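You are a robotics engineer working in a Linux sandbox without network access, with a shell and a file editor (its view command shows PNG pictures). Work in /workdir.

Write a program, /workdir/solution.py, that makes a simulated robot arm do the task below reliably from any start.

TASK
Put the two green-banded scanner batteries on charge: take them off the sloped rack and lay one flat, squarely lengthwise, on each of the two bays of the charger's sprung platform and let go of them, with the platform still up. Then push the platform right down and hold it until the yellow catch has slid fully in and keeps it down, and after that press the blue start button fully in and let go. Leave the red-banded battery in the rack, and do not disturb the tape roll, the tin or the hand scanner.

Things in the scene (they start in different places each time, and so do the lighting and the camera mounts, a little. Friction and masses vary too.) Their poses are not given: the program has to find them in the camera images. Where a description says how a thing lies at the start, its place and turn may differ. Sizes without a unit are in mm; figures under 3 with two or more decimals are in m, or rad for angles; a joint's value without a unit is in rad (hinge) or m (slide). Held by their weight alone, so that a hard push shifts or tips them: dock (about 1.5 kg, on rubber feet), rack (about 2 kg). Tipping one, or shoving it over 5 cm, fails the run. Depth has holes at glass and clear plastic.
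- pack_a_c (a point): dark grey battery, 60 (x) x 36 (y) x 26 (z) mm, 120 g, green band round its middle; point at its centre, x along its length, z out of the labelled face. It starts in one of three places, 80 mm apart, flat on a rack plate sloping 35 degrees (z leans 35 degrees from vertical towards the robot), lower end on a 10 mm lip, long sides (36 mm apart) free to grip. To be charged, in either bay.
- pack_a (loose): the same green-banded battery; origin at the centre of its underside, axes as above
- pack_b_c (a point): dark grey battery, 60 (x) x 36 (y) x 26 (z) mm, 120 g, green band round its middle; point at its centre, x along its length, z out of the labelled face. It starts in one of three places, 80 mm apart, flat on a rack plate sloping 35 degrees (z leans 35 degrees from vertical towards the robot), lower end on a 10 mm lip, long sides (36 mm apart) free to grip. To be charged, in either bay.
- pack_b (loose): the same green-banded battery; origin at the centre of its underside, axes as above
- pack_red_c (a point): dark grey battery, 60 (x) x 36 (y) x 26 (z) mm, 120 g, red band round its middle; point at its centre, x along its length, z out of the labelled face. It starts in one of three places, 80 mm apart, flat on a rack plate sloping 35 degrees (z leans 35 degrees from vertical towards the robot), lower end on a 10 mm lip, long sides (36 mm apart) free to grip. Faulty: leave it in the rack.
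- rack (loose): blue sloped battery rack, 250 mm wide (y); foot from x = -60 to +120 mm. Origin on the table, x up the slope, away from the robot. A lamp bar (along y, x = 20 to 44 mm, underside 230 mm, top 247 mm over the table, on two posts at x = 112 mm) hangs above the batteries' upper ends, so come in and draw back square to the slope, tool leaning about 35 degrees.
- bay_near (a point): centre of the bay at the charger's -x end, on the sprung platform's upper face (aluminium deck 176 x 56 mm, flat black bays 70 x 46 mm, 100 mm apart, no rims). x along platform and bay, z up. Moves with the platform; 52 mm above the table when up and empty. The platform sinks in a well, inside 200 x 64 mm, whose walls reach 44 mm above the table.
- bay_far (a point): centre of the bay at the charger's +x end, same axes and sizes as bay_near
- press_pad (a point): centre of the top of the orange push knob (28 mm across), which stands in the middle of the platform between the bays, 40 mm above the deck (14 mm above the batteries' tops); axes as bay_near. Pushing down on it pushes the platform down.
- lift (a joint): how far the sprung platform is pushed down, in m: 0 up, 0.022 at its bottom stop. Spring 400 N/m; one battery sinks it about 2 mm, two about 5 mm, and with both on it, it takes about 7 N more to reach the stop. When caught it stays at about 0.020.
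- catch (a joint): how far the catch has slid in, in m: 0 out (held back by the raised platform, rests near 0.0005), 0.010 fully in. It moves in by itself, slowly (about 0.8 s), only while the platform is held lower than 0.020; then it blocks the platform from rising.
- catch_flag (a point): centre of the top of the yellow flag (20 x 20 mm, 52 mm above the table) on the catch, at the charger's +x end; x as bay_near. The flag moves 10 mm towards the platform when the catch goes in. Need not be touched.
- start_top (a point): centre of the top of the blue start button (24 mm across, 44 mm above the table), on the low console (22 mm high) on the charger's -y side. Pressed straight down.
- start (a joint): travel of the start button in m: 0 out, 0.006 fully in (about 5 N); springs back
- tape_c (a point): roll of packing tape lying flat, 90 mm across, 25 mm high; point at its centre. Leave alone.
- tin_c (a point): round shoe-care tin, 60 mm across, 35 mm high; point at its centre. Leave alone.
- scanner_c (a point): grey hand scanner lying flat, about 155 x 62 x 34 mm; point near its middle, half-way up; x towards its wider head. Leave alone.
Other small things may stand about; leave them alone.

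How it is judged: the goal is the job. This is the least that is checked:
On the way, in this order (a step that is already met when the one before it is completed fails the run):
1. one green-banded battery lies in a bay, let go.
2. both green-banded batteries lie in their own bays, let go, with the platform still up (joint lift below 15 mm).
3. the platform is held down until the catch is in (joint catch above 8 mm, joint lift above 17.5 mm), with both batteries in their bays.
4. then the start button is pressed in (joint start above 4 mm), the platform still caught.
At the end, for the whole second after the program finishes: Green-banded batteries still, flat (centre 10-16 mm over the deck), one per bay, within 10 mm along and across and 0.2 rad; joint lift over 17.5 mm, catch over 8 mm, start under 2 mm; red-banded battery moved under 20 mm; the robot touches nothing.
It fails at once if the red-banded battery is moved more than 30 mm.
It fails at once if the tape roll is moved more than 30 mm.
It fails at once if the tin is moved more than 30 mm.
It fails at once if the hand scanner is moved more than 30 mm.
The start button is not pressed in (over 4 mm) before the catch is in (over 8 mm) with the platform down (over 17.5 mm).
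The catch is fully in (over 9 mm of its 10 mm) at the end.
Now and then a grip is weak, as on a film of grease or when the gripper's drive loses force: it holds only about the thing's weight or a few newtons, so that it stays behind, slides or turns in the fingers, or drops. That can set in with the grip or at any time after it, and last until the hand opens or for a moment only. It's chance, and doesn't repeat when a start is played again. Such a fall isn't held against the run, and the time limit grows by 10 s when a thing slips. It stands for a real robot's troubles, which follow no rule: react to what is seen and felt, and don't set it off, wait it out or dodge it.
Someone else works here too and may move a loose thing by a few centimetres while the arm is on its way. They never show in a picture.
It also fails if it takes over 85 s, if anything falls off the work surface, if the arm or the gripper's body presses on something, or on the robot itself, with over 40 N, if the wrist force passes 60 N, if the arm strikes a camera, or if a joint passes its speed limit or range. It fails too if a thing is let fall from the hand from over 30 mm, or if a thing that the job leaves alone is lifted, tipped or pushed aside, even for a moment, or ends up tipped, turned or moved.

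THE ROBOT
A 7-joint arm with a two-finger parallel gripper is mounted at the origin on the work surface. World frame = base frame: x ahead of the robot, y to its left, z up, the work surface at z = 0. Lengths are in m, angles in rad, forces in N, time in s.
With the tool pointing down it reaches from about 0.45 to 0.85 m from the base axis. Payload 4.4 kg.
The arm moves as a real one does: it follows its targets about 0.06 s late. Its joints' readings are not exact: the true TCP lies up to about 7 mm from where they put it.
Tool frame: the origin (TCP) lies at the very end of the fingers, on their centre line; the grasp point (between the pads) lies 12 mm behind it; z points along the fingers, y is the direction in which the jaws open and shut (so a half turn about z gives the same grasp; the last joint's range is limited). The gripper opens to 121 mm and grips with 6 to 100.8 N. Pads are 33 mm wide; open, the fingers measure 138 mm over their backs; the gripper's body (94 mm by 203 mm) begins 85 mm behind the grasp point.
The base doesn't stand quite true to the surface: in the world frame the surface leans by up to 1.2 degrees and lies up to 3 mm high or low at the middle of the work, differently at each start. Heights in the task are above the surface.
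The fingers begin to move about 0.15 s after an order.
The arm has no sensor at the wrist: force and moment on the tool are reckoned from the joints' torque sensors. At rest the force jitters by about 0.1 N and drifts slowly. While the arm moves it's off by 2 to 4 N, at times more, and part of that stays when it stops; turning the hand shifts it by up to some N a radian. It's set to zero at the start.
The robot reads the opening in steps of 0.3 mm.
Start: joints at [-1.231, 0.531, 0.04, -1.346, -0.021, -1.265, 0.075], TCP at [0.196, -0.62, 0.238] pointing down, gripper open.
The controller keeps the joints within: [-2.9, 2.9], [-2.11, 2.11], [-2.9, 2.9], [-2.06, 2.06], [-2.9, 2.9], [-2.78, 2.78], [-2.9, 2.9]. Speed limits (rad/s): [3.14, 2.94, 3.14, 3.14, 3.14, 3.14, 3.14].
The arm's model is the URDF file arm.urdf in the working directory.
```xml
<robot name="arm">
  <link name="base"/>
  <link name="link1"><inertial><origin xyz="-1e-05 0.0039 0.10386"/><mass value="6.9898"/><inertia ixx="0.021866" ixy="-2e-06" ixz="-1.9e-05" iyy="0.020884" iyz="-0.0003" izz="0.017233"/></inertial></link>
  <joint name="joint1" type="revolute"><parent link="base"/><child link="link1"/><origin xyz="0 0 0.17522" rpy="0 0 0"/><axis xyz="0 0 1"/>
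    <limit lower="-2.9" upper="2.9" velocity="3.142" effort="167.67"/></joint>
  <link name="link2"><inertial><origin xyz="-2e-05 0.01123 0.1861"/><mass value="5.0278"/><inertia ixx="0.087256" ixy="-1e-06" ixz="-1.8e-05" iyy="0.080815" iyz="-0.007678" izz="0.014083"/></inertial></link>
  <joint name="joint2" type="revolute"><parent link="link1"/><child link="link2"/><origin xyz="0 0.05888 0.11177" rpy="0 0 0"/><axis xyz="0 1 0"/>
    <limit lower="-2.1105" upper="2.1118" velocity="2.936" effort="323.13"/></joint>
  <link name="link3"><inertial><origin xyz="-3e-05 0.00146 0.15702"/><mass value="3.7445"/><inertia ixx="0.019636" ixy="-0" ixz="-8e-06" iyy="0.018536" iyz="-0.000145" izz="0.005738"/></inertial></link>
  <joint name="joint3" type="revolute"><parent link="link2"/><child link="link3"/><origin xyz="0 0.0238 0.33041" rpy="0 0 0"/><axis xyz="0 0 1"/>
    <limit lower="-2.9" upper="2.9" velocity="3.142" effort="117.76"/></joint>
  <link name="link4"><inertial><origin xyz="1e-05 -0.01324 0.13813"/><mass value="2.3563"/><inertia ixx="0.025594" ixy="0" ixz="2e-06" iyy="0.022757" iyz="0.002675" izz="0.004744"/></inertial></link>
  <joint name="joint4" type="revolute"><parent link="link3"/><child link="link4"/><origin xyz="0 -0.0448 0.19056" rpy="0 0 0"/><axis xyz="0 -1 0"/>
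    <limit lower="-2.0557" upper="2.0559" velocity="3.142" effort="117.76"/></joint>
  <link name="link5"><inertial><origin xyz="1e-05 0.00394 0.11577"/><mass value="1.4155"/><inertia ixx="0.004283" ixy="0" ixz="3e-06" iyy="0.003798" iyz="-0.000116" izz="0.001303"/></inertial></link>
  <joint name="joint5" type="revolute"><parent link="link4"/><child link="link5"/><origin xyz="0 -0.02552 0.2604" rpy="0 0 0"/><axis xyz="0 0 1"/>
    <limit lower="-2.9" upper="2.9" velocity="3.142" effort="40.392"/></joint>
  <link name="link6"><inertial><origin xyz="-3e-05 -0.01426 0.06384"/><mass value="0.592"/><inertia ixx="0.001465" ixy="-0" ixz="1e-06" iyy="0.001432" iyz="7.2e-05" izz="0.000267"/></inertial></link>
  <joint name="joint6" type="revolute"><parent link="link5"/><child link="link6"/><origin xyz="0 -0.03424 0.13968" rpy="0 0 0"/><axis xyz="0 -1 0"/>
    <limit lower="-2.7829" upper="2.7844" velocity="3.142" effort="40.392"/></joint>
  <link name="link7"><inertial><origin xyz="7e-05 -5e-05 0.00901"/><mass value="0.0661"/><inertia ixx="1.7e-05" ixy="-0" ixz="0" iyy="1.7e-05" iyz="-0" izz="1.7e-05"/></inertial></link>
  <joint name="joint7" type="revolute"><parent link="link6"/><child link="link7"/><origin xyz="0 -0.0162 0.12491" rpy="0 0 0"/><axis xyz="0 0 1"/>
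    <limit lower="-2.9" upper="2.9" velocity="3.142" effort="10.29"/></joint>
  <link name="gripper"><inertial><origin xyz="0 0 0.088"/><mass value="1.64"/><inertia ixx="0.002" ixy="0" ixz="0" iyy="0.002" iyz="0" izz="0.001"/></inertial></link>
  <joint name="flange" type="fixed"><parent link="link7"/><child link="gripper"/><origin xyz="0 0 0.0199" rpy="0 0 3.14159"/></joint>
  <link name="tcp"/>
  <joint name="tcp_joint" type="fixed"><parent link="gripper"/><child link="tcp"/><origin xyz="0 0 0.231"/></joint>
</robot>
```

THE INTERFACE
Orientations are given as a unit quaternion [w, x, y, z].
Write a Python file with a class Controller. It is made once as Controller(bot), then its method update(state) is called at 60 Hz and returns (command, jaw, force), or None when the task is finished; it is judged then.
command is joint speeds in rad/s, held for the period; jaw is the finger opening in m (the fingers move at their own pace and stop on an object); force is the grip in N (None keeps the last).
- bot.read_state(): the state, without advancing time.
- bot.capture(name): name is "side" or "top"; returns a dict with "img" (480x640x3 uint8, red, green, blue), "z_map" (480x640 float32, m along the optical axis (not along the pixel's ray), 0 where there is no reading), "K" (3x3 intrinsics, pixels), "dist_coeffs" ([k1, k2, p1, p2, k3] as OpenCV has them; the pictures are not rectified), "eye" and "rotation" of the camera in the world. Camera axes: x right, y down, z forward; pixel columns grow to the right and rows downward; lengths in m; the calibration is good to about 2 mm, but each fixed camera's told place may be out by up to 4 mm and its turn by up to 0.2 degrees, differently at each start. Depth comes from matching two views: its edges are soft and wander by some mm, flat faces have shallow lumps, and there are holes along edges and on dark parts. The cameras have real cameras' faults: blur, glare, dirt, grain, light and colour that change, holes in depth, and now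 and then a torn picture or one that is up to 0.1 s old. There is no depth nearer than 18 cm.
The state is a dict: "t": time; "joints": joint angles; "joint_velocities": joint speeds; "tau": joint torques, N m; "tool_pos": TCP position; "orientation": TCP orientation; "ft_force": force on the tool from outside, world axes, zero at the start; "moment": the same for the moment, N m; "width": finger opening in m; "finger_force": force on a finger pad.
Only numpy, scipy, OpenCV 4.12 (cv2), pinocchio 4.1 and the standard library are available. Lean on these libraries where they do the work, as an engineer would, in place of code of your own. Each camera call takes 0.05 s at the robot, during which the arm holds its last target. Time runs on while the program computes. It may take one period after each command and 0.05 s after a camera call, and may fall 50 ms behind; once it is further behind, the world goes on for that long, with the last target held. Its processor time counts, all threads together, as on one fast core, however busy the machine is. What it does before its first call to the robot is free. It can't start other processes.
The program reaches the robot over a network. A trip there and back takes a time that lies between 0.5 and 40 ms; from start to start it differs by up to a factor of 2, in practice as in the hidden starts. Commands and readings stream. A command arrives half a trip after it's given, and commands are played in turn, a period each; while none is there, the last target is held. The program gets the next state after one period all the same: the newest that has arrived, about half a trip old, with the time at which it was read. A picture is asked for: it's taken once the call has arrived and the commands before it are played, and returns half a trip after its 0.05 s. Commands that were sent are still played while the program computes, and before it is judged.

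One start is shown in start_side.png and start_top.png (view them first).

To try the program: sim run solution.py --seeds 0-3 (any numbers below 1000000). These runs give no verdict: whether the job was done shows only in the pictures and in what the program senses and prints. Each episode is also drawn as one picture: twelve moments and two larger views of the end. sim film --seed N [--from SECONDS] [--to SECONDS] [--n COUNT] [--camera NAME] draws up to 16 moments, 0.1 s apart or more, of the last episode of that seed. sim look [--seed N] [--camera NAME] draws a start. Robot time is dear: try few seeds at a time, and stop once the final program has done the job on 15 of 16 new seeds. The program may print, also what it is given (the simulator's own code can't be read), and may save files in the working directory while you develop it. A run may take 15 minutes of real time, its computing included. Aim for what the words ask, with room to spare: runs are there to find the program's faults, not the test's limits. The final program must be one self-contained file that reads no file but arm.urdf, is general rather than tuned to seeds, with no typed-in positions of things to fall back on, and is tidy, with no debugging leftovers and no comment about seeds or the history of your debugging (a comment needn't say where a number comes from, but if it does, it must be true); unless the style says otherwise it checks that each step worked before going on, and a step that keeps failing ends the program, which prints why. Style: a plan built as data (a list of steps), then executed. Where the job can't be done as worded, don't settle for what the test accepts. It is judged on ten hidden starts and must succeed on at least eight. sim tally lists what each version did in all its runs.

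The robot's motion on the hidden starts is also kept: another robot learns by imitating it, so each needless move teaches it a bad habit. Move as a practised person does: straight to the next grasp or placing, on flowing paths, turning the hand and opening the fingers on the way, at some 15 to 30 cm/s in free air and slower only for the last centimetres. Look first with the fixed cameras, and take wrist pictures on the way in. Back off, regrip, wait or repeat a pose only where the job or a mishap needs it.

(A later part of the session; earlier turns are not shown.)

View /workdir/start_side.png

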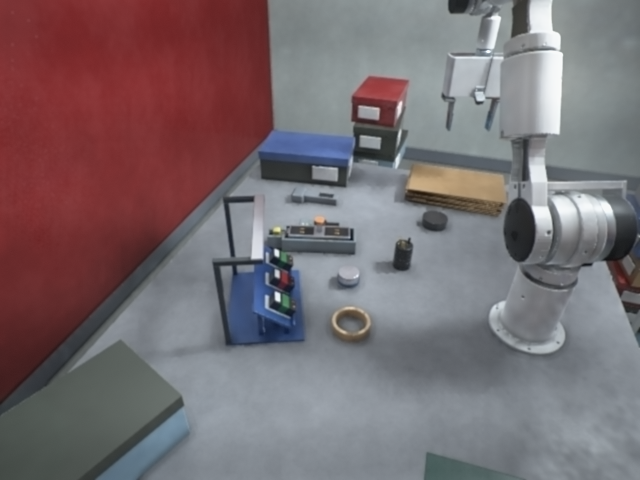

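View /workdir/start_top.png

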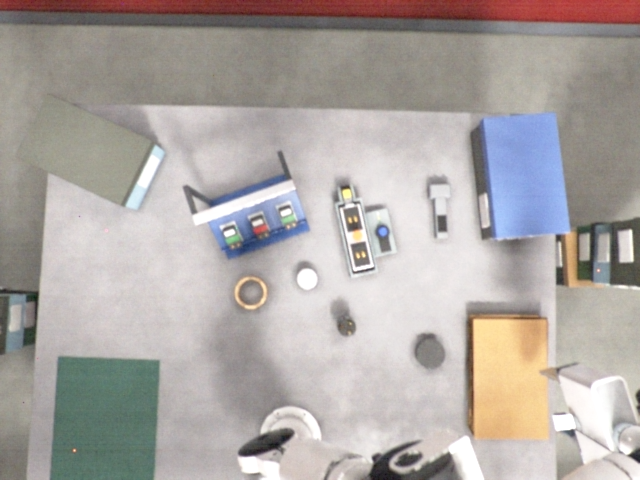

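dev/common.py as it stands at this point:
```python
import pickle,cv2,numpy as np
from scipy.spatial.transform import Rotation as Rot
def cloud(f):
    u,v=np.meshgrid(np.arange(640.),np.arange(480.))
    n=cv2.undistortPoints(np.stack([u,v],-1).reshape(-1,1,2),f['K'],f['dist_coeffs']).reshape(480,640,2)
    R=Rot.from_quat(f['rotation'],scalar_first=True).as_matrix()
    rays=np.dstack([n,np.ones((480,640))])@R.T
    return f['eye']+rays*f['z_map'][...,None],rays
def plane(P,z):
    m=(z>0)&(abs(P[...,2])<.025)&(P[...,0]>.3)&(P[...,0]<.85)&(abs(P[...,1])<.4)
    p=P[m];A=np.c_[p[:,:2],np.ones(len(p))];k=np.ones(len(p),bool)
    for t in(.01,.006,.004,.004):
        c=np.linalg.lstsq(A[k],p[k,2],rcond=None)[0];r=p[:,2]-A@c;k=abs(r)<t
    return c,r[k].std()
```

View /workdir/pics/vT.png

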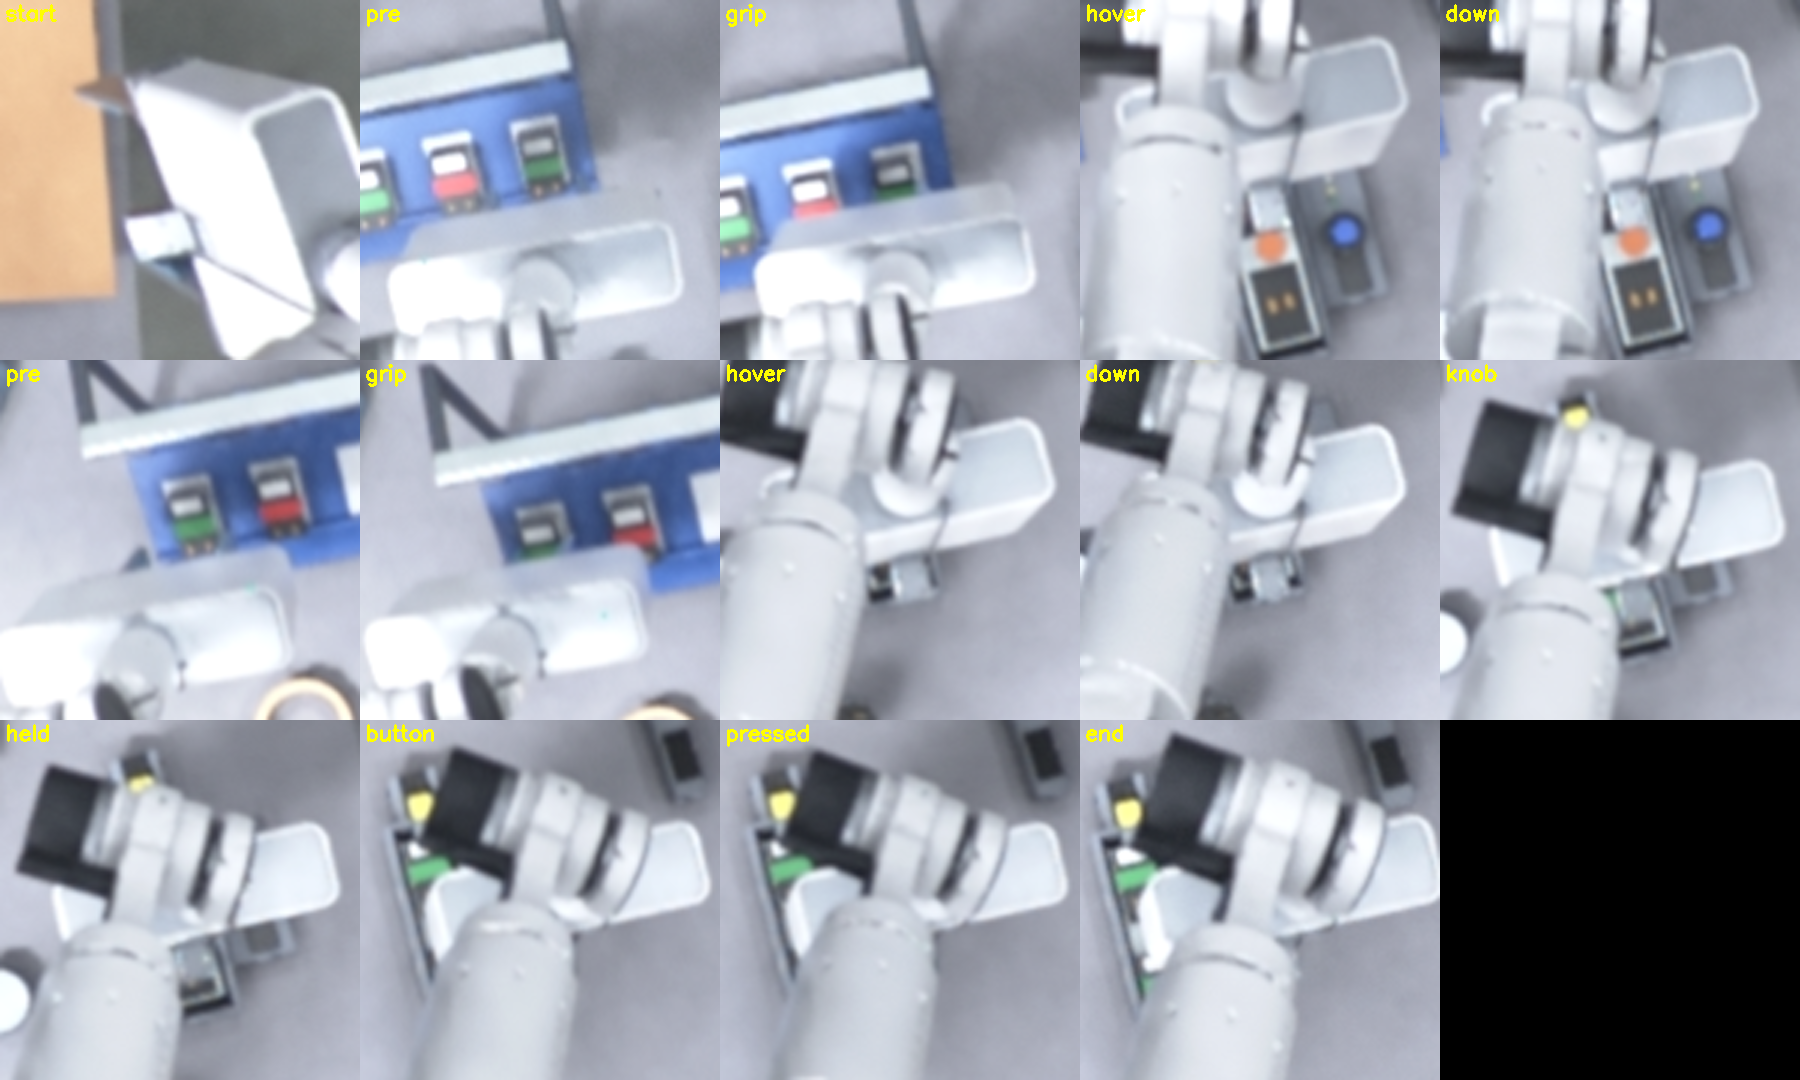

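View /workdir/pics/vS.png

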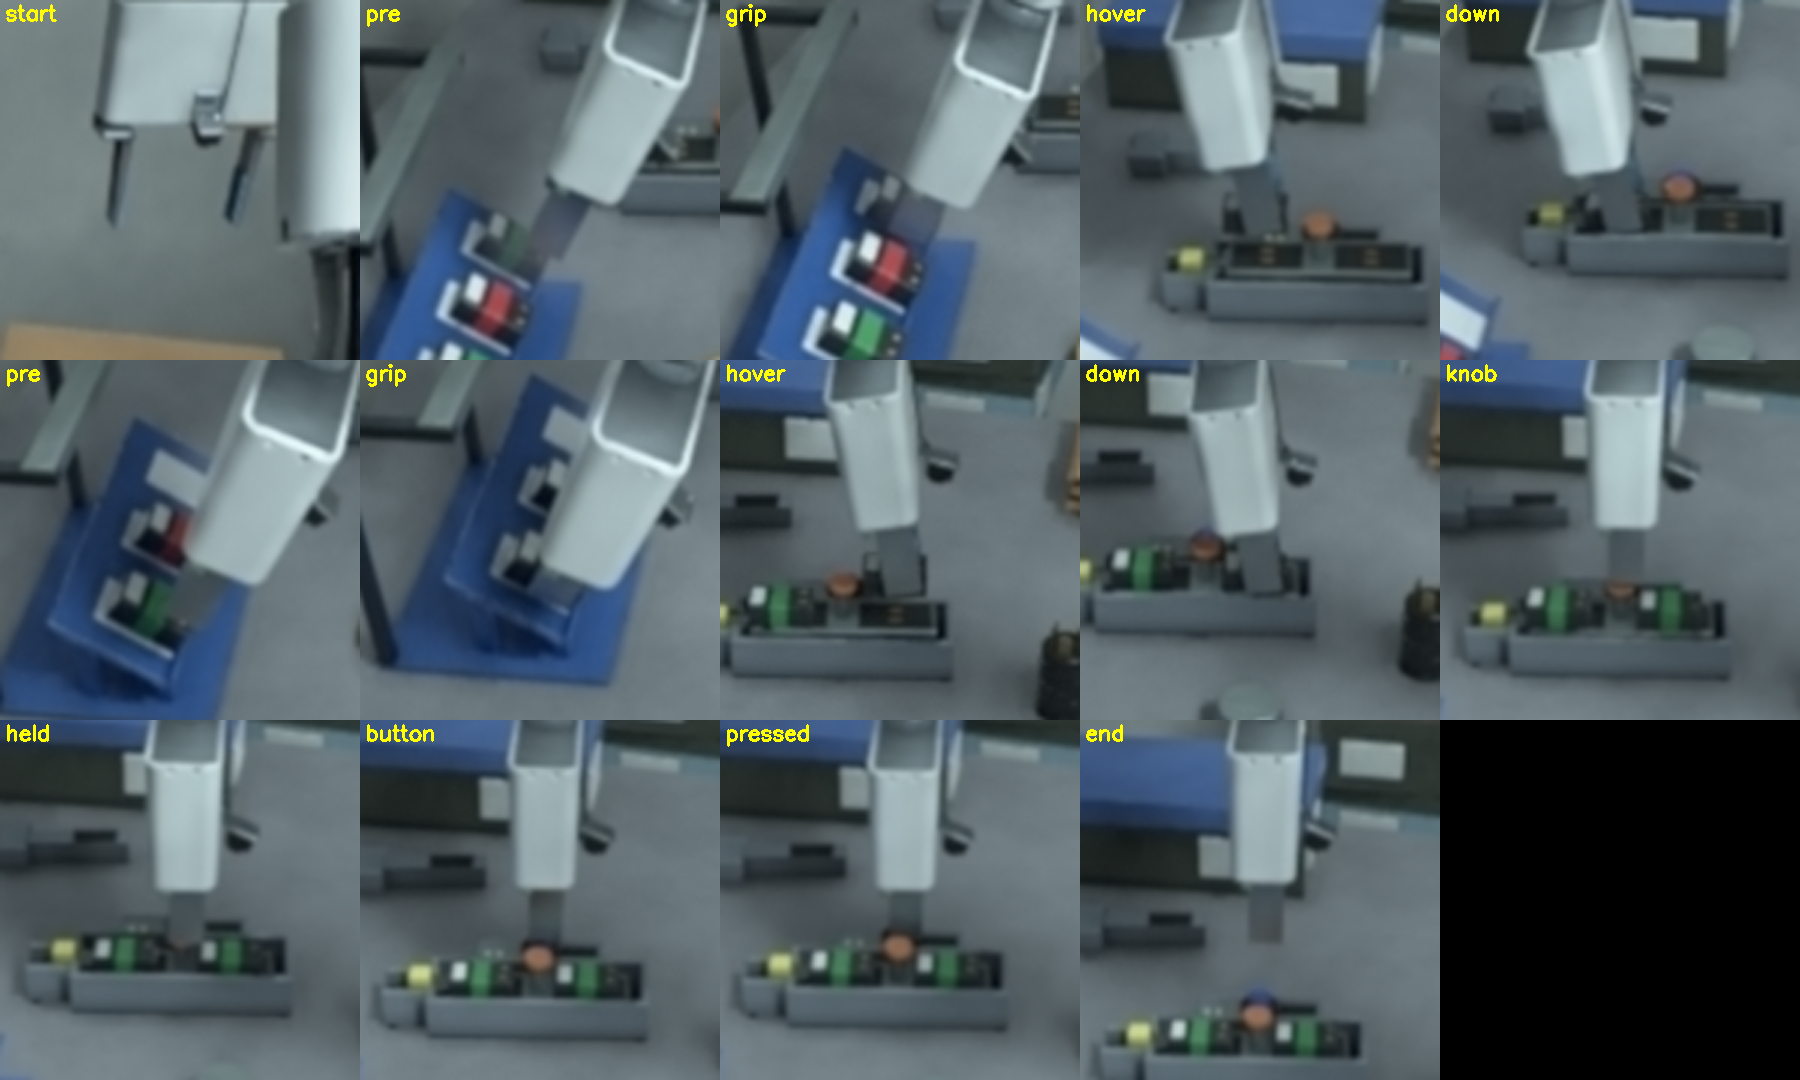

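```bash
cd /workdir; sim film --seed 0 --from 2.5 --to 8 --n 12 --camera top;  sim film --seed 0 --from 2.5 --to 8 --n 12 --camera side; ls pics
```

```text
picture: /workdir/pics/part_0_0.png
picture: /workdir/pics/part_1_0.png
film_16_0.png
film_16_1.png
part_0_0.png
part_1_0.png
tops.png
vS.png
vT.png
z_side.png
z_top.png
```

View /workdir/pics/part_0_0.png

View /workdir/pics/part_1_0.png

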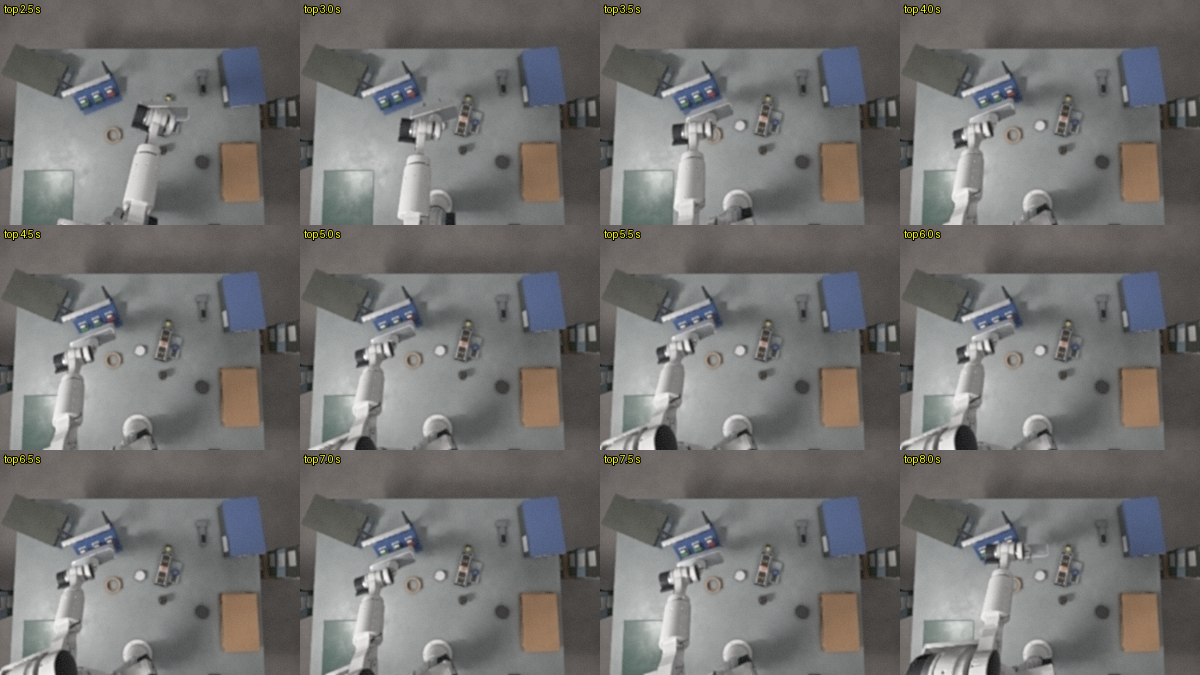

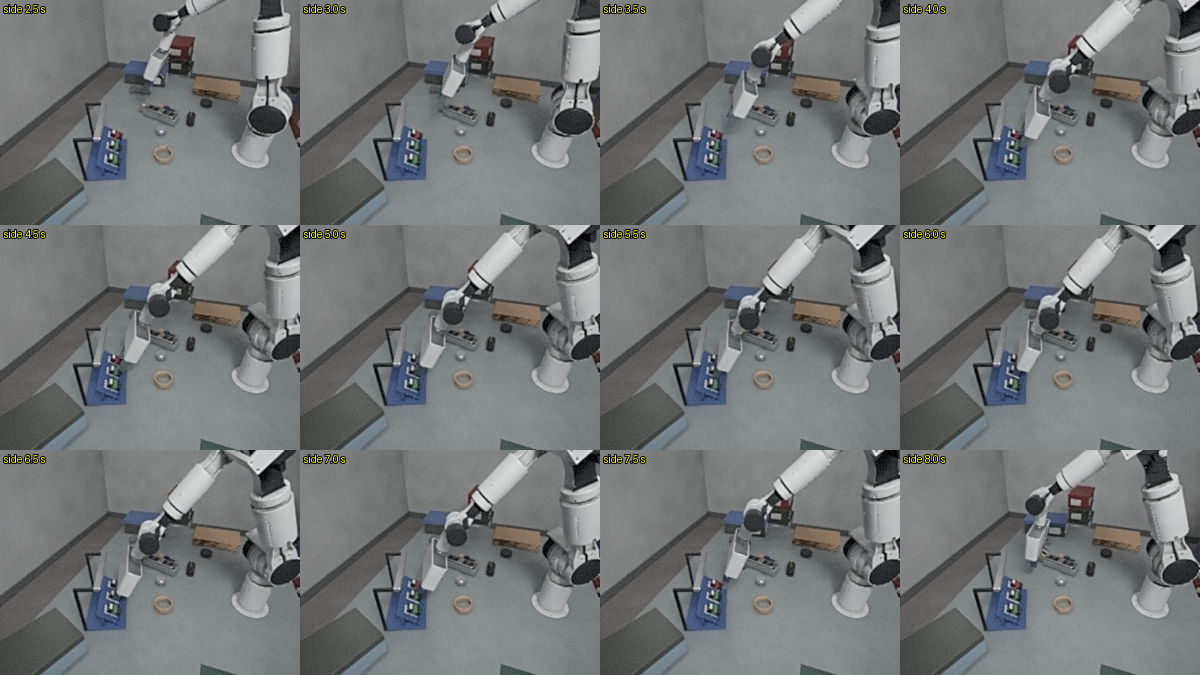

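```bash
cd /workdir; cat > dev/a2.py <<'E'
from common import *
log,pics=pickle.load(open('data/e0.pkl','rb'))
S=2.5
def draw(p,col,ax,img):
    u=((p[:,ax[0]]*1e3+130)*S).astype(int);v=((p[:,ax[1]]*1e3+(270 if ax[1]==2 else 130))*S).astype(int)
    k=(u>=0)&(u<img.shape[1])&(v>=0)&(v<img.shape[0]);img[v[k],u[k]]=col
rows=[]
for ci in(2,3):
  ims=[np.zeros((int(290*S),int(260*S),3),'u1') for _ in range(3)]
  for im in ims:
    for k in range(0,300,20):
        o=int((k+10)*S);cv2.line(im,(o,0),(o,999),(90,90,90) if k==120 else (40,40,40));cv2.line(im,(0,o),(999,o),(90,90,90) if k in(120,260) else (40,40,40))
  for pc in pics:
    st=pc[1];f=pc[ci];P,_=cloud(f);R=Rot.from_quat(st['orientation'],scalar_first=True).as_matrix()
    p=((P[f['z_map']>0]-st['tool_pos'])@R);p=p[(abs(p[:,0])<.1)&(abs(p[:,1])<.13)&(p[:,2]>-.26)&(p[:,2]<-.03)]
    col={'start':(255,255,255),'pre':(0,255,0),'grip':(0,255,0)}.get(pc[0],(80,160,255))
    draw(p[abs(p[:,1])>.04],col,(0,2),ims[0]);draw(p[abs(p[:,0])<.02],col,(1,2),ims[1]);draw(p[(p[:,2]>-.19)&(p[:,2]<-.11)],col,(0,1),ims[2])
  rows.append(np.hstack(ims))
cv2.imwrite('pics/grip.png',cv2.dilate(np.vstack(rows),np.ones((2,2),'u1')))
E
python3 dev/a2.py
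```

View /workdir/pics/grip.png

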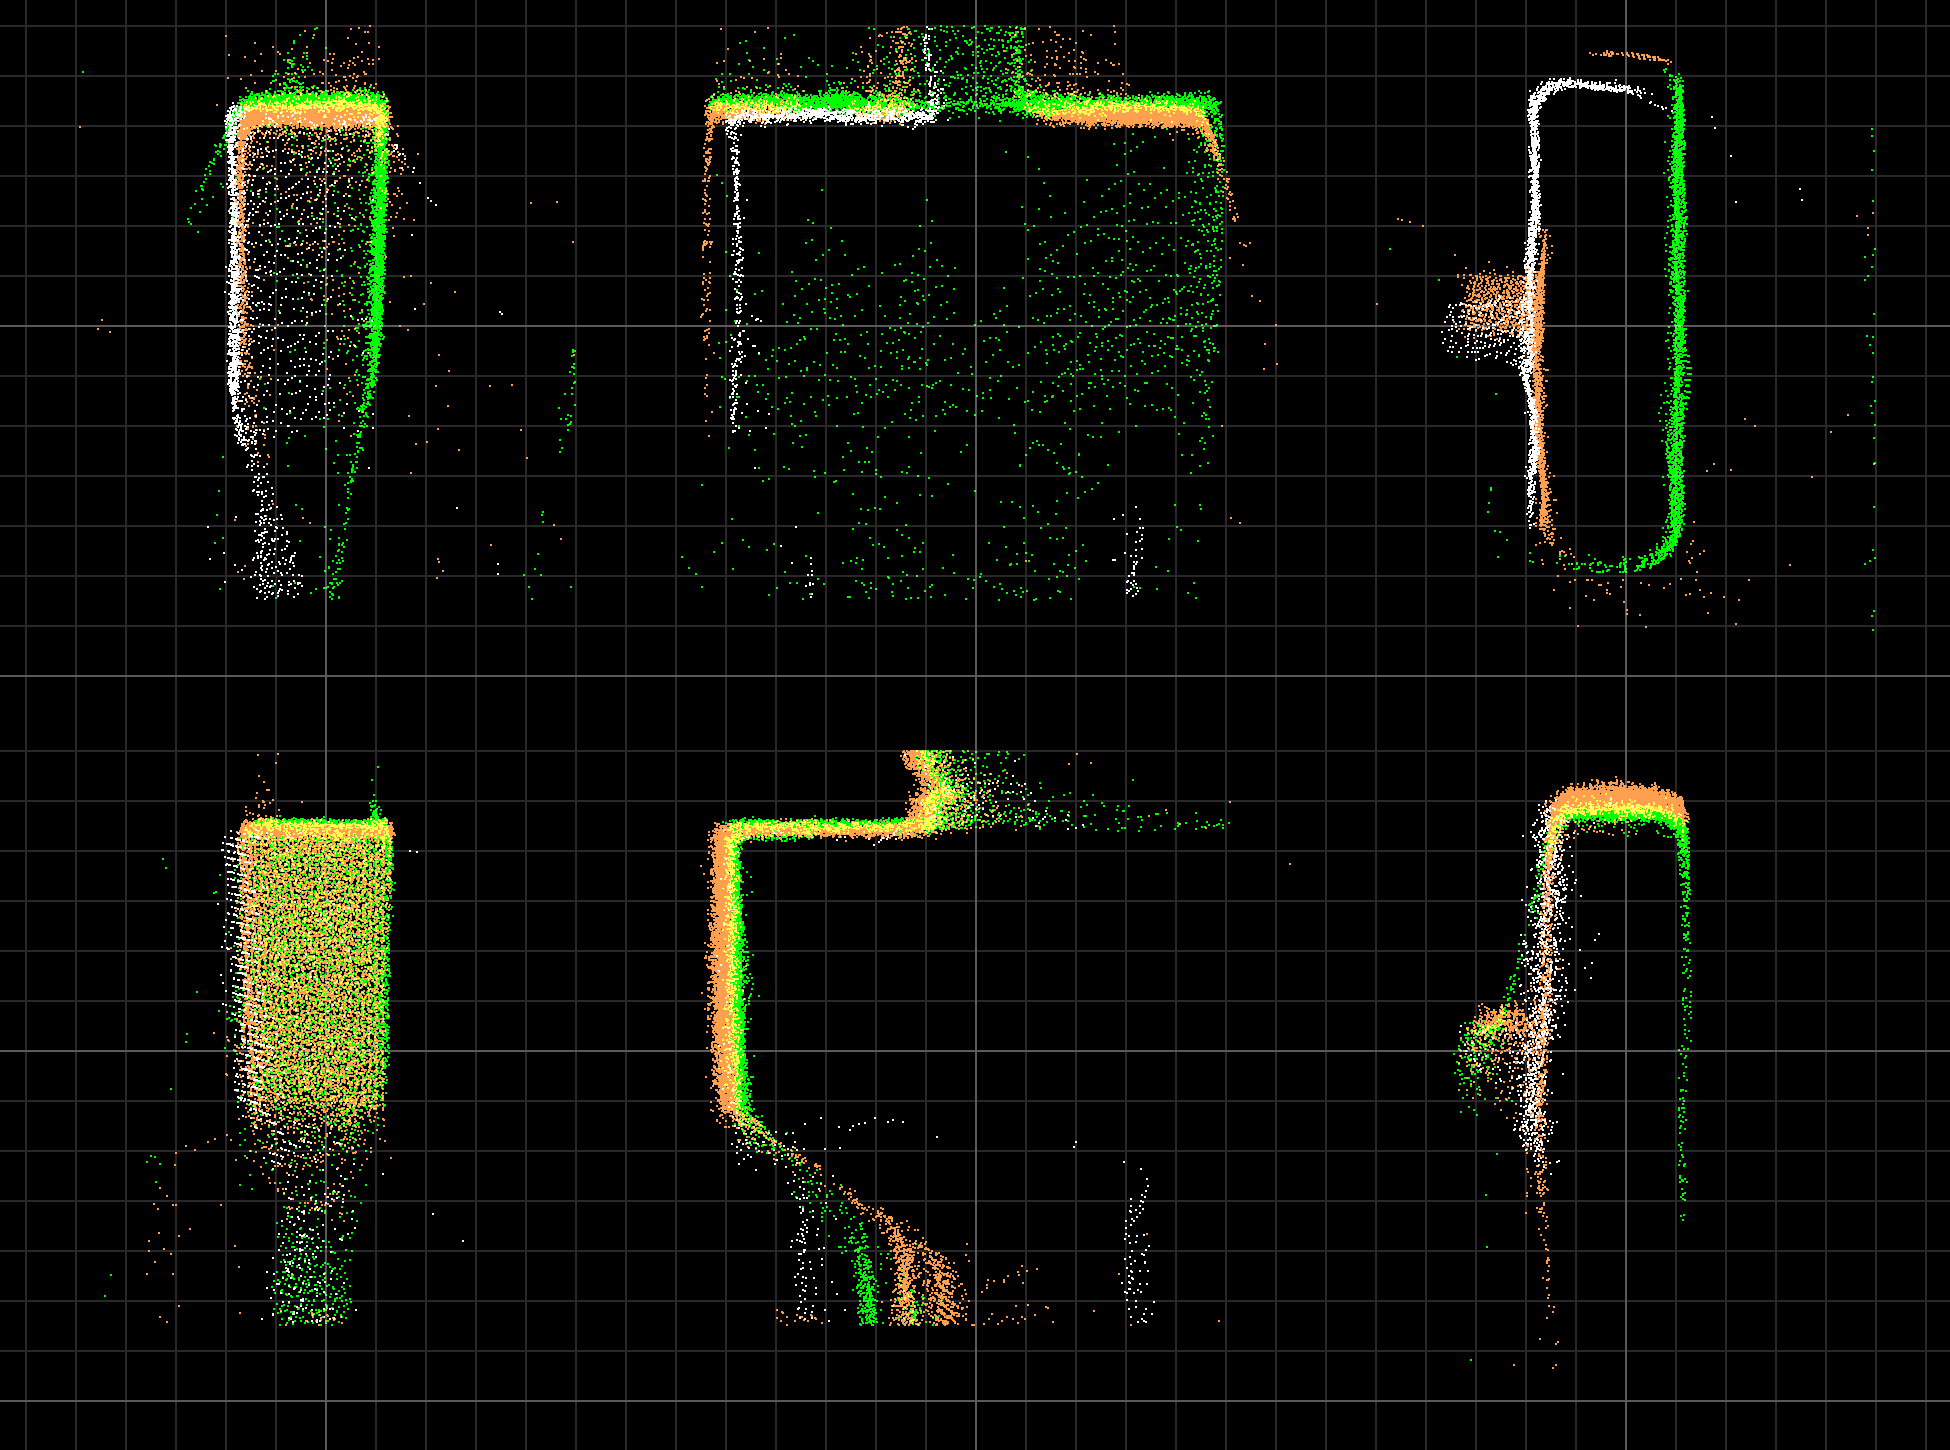

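```bash
cd /workdir; cat > dev/a3.py <<'E'
from common import *
from scipy.optimize import least_squares
np.set_printoptions(precision=1,suppress=True,linewidth=200)
log,pics=pickle.load(open('data/e0.pkl','rb'))
sets=[]
for pc in pics:
  for ci in(2,3):
    st=pc[1];f=pc[ci];P,_=cloud(f);R=Rot.from_quat(st['orientation'],scalar_first=True).as_matrix()
    z=f['z_map'];zz=np.where(z>0,z,cv2.medianBlur(z,3));k=np.ones((3,3),'u1');ok=(cv2.dilate(zz,k)-cv2.erode(zz,k)<.025)&(z>0)
    p=((P[ok]-st['tool_pos'])@R);p=p[(abs(p[:,0])<.048)&(abs(p[:,1])<.12)&(abs(p[:,1])>.045)&(p[:,2]>-.245)&(p[:,2]<-.115)]
    sets.append((pc[0],ci,p[::2]*1e3,R))
def sdf(p,s):
    hx,hy,r,tx,ty,e=s;top=-227
    u=(p[:,2]-top)/100
    a=abs(p[:,0])-(hx-tx*u)+r;b=abs(p[:,1])-(hy-ty*u)+r
    d=np.hypot(np.maximum(a,0),np.maximum(b,0))+np.minimum(np.maximum(a,b),0)-r+e;w=top-p[:,2]+e
    return np.hypot(np.maximum(d,0),np.maximum(w,0))+np.minimum(np.maximum(d,w),0)-e
s=np.array([29,101.5,15,1.5,2.5,4.]);T=np.zeros((len(sets),3))
for it in range(12):
    for i,(n,c,p,R) in enumerate(sets): T[i]=least_squares(lambda t:sdf(p-t,s),T[i],loss='cauchy',f_scale=2).x
    A=np.vstack([p-t for (n,c,p,R),t in zip(sets,T)]);s=least_squares(lambda s:sdf(A,s),s,loss='cauchy',f_scale=2).x
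print(s)
for i in range(0,len(sets),2):
    R=sets[i][3];print(f'{sets[i][0]:8s}',len(sets[i][2]),len(sets[i+1][2]),R@T[i],R@T[i+1],R@(T[i]-T[i+1]),np.median(abs(sdf(sets[i][2]-T[i],s))).round(2),np.median(abs(sdf(sets[i+1][2]-T[i+1],s))).round(2))
# colours
for i in (1,5,7,9,11):
  d=pickle.load(open(f'data/g{i}.pkl','rb'))
  for n in ('top','side'):
    print(i,n,[f['img'][200:300,250:400].mean((0,1)) for f in d[n]])
ims=[]
for i,(a,b) in((11,(200,420)),(9,(160,400))):
  d=pickle.load(open(f'data/g{i}.pkl','rb'))
  ims.append(np.hstack([cv2.resize(d['top'][0]['img'][160:300,130:430,::-1],None,fx=3,fy=3),cv2.resize(d['side'][0]['img'][190:330,160:460,::-1],None,fx=3,fy=3)]))
cv2.imwrite('pics/a.png',np.vstack(ims))
E
python3 dev/a3.py
```

View /workdir/pics/a.png

```text
[  28.3  100.8   11.8    2.     1.7 -749.3]
start    1139 406 [-6.8  8.  -2.6] [-2.4  3.8 -1.3] [-4.3  4.1 -1.3] 0.84 1.87
pre      690 682 [-7.5 10.6 -0.8] [-5.1 -3.9 -1. ] [-2.5 14.5  0.3] 0.98 1.09
grip     492 648 [-7.5  9.  -1.8] [-5.2 -3.   0.8] [-2.3 12.  -2.6] 1.02 1.05
hover    321 565 [-8.5  9.7 -1.6] [-2.1 -1.6  2.9] [-6.4 11.2 -4.5] 1.07 1.33
down     262 529 [ -3.2 -17.3  -1.2] [-2.6 -1.   2.3] [ -0.6 -16.3  -3.5] 1.18 1.19
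pre      772 947 [-6.4  3.7 -0.7] [-3.  -4.7  0.7] [-3.4  8.5 -1.4] 1.21 0.73
grip     609 854 [-7.7  3.7 -1.5] [-3.6 -5.   1.4] [-4.1  8.7 -2.9] 1.3 0.78
hover    278 555 [-4.7 -1.  -2.6] [-3.6  0.4  0.8] [-1.2 -1.4 -3.4] 1.13 1.28
down     235 497 [  7.1 -56.7  -2.4] [-1.4  0.4  1.1] [  8.5 -57.1  -3.5] 1.38 1.21
knob     272 532 [-2.5  0.8 -2.9] [-3.9 -0.3  0.9] [ 1.3  1.1 -3.8] 1.19 1.28
held     257 510 [-5.3 10.8 -2.9] [-3.8 -0.3  1.9] [-1.5 11.  -4.8] 1.21 1.11
button   228 451 [-1.3  4.9 -2.2] [-4.8  0.7  1.6] [ 3.4  4.3 -3.8] 1.47 1.23
pressed  223 433 [-1.7  4.9 -2. ] [-3.2  0.3  1.2] [ 1.5  4.6 -3.1] 1.64 1.48
end      291 492 [-2.3  5.3 -2.4] [-5.6 -0.4  2.4] [ 3.2  5.7 -4.8] 1.34 1.25
1 top [array([149. , 153.1, 155.8]), array([149. , 153.1, 155.8]), array([149. , 153.1, 155.8])]
1 side [array([117.3, 131.1, 133.3]), array([117.3, 131.1, 133.3]), array([122.1, 136.5, 138.7])]
5 top [array([133.7, 135.1, 136.3]), array([142.2, 143.7, 145. ]), array([134.2, 135.7, 137. ])]
5 side [array([88.6, 89. , 82.1]), array([87.9, 88.4, 81.5]), array([87.7, 88.3, 81.3])]
7 top [array([143.6, 143.9, 147.3]), array([137.8, 138.1, 141.2]), array([144. , 144.3, 147.7])]
7 side [array([64.2, 71.9, 74.1]), array([68. , 76.2, 78.5]), array([64.1, 71.9, 74.1])]
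9 top [array([218.3, 215.6, 217.2]), array([219.3, 216.9, 218.5]), array([219.4, 216.7, 218.5])]
9 side [array([124.9, 130.8, 137.9]), array([122.2, 127.9, 134.9]), array([122.5, 128.2, 135.2])]
11 top [array([235. , 236.3, 235.5]), array([230.3, 232.3, 231.3]), array([222.9, 224.5, 222.8])]
11 side [array([161.4, 171.4, 173.5]), array([155.1, 165.2, 167.4]), array([164.3, 174.4, 176.4])]
```

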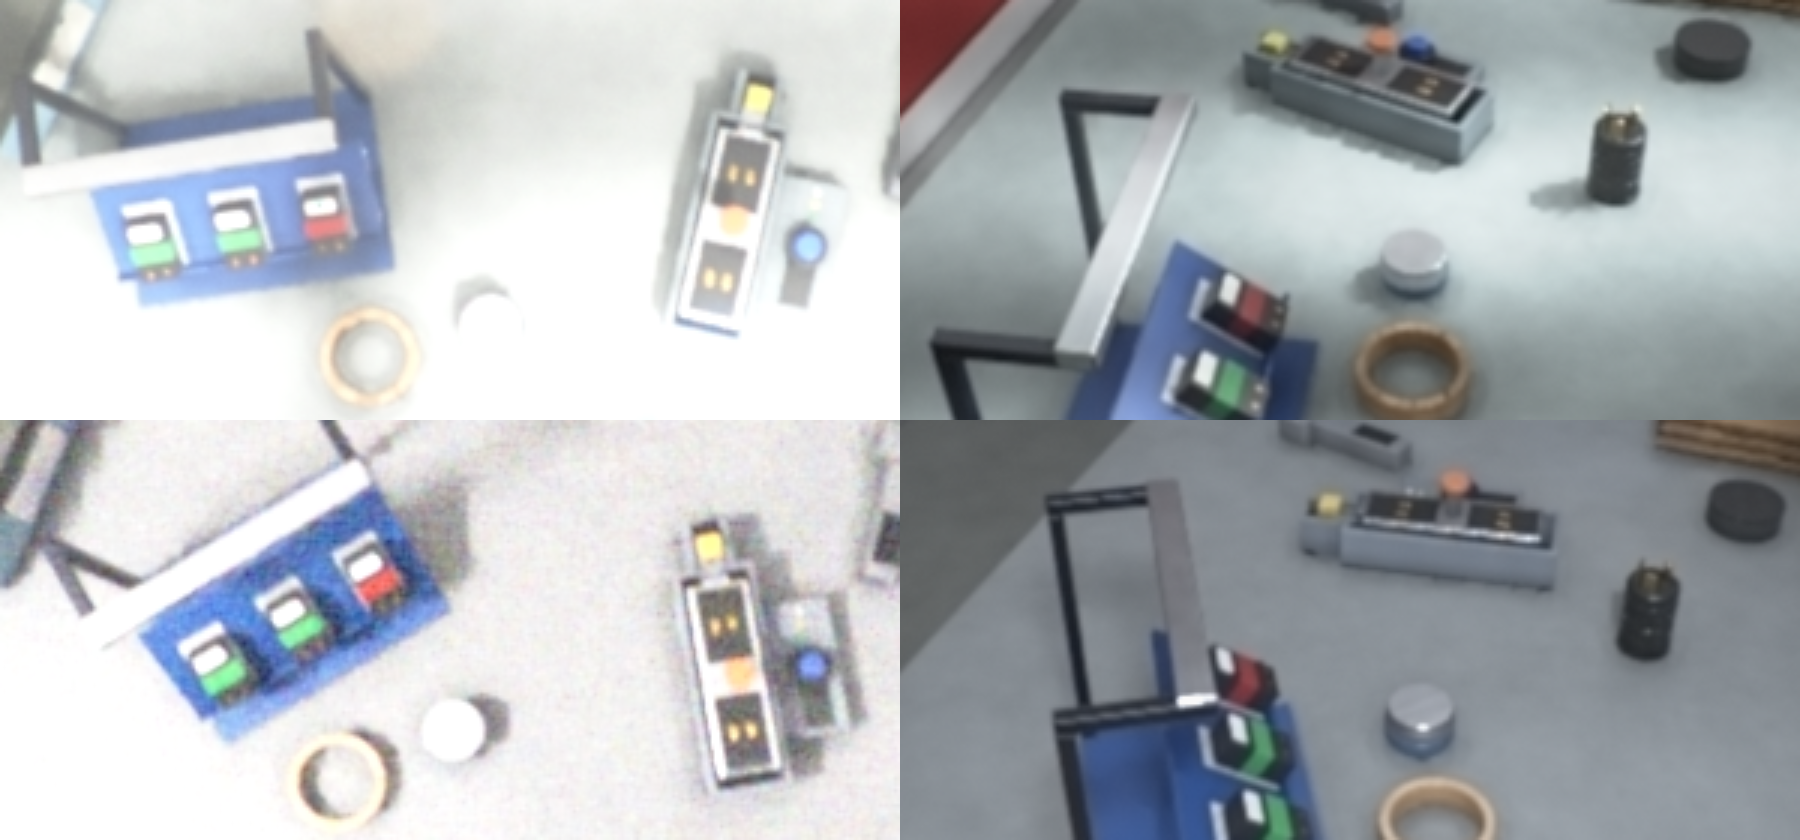

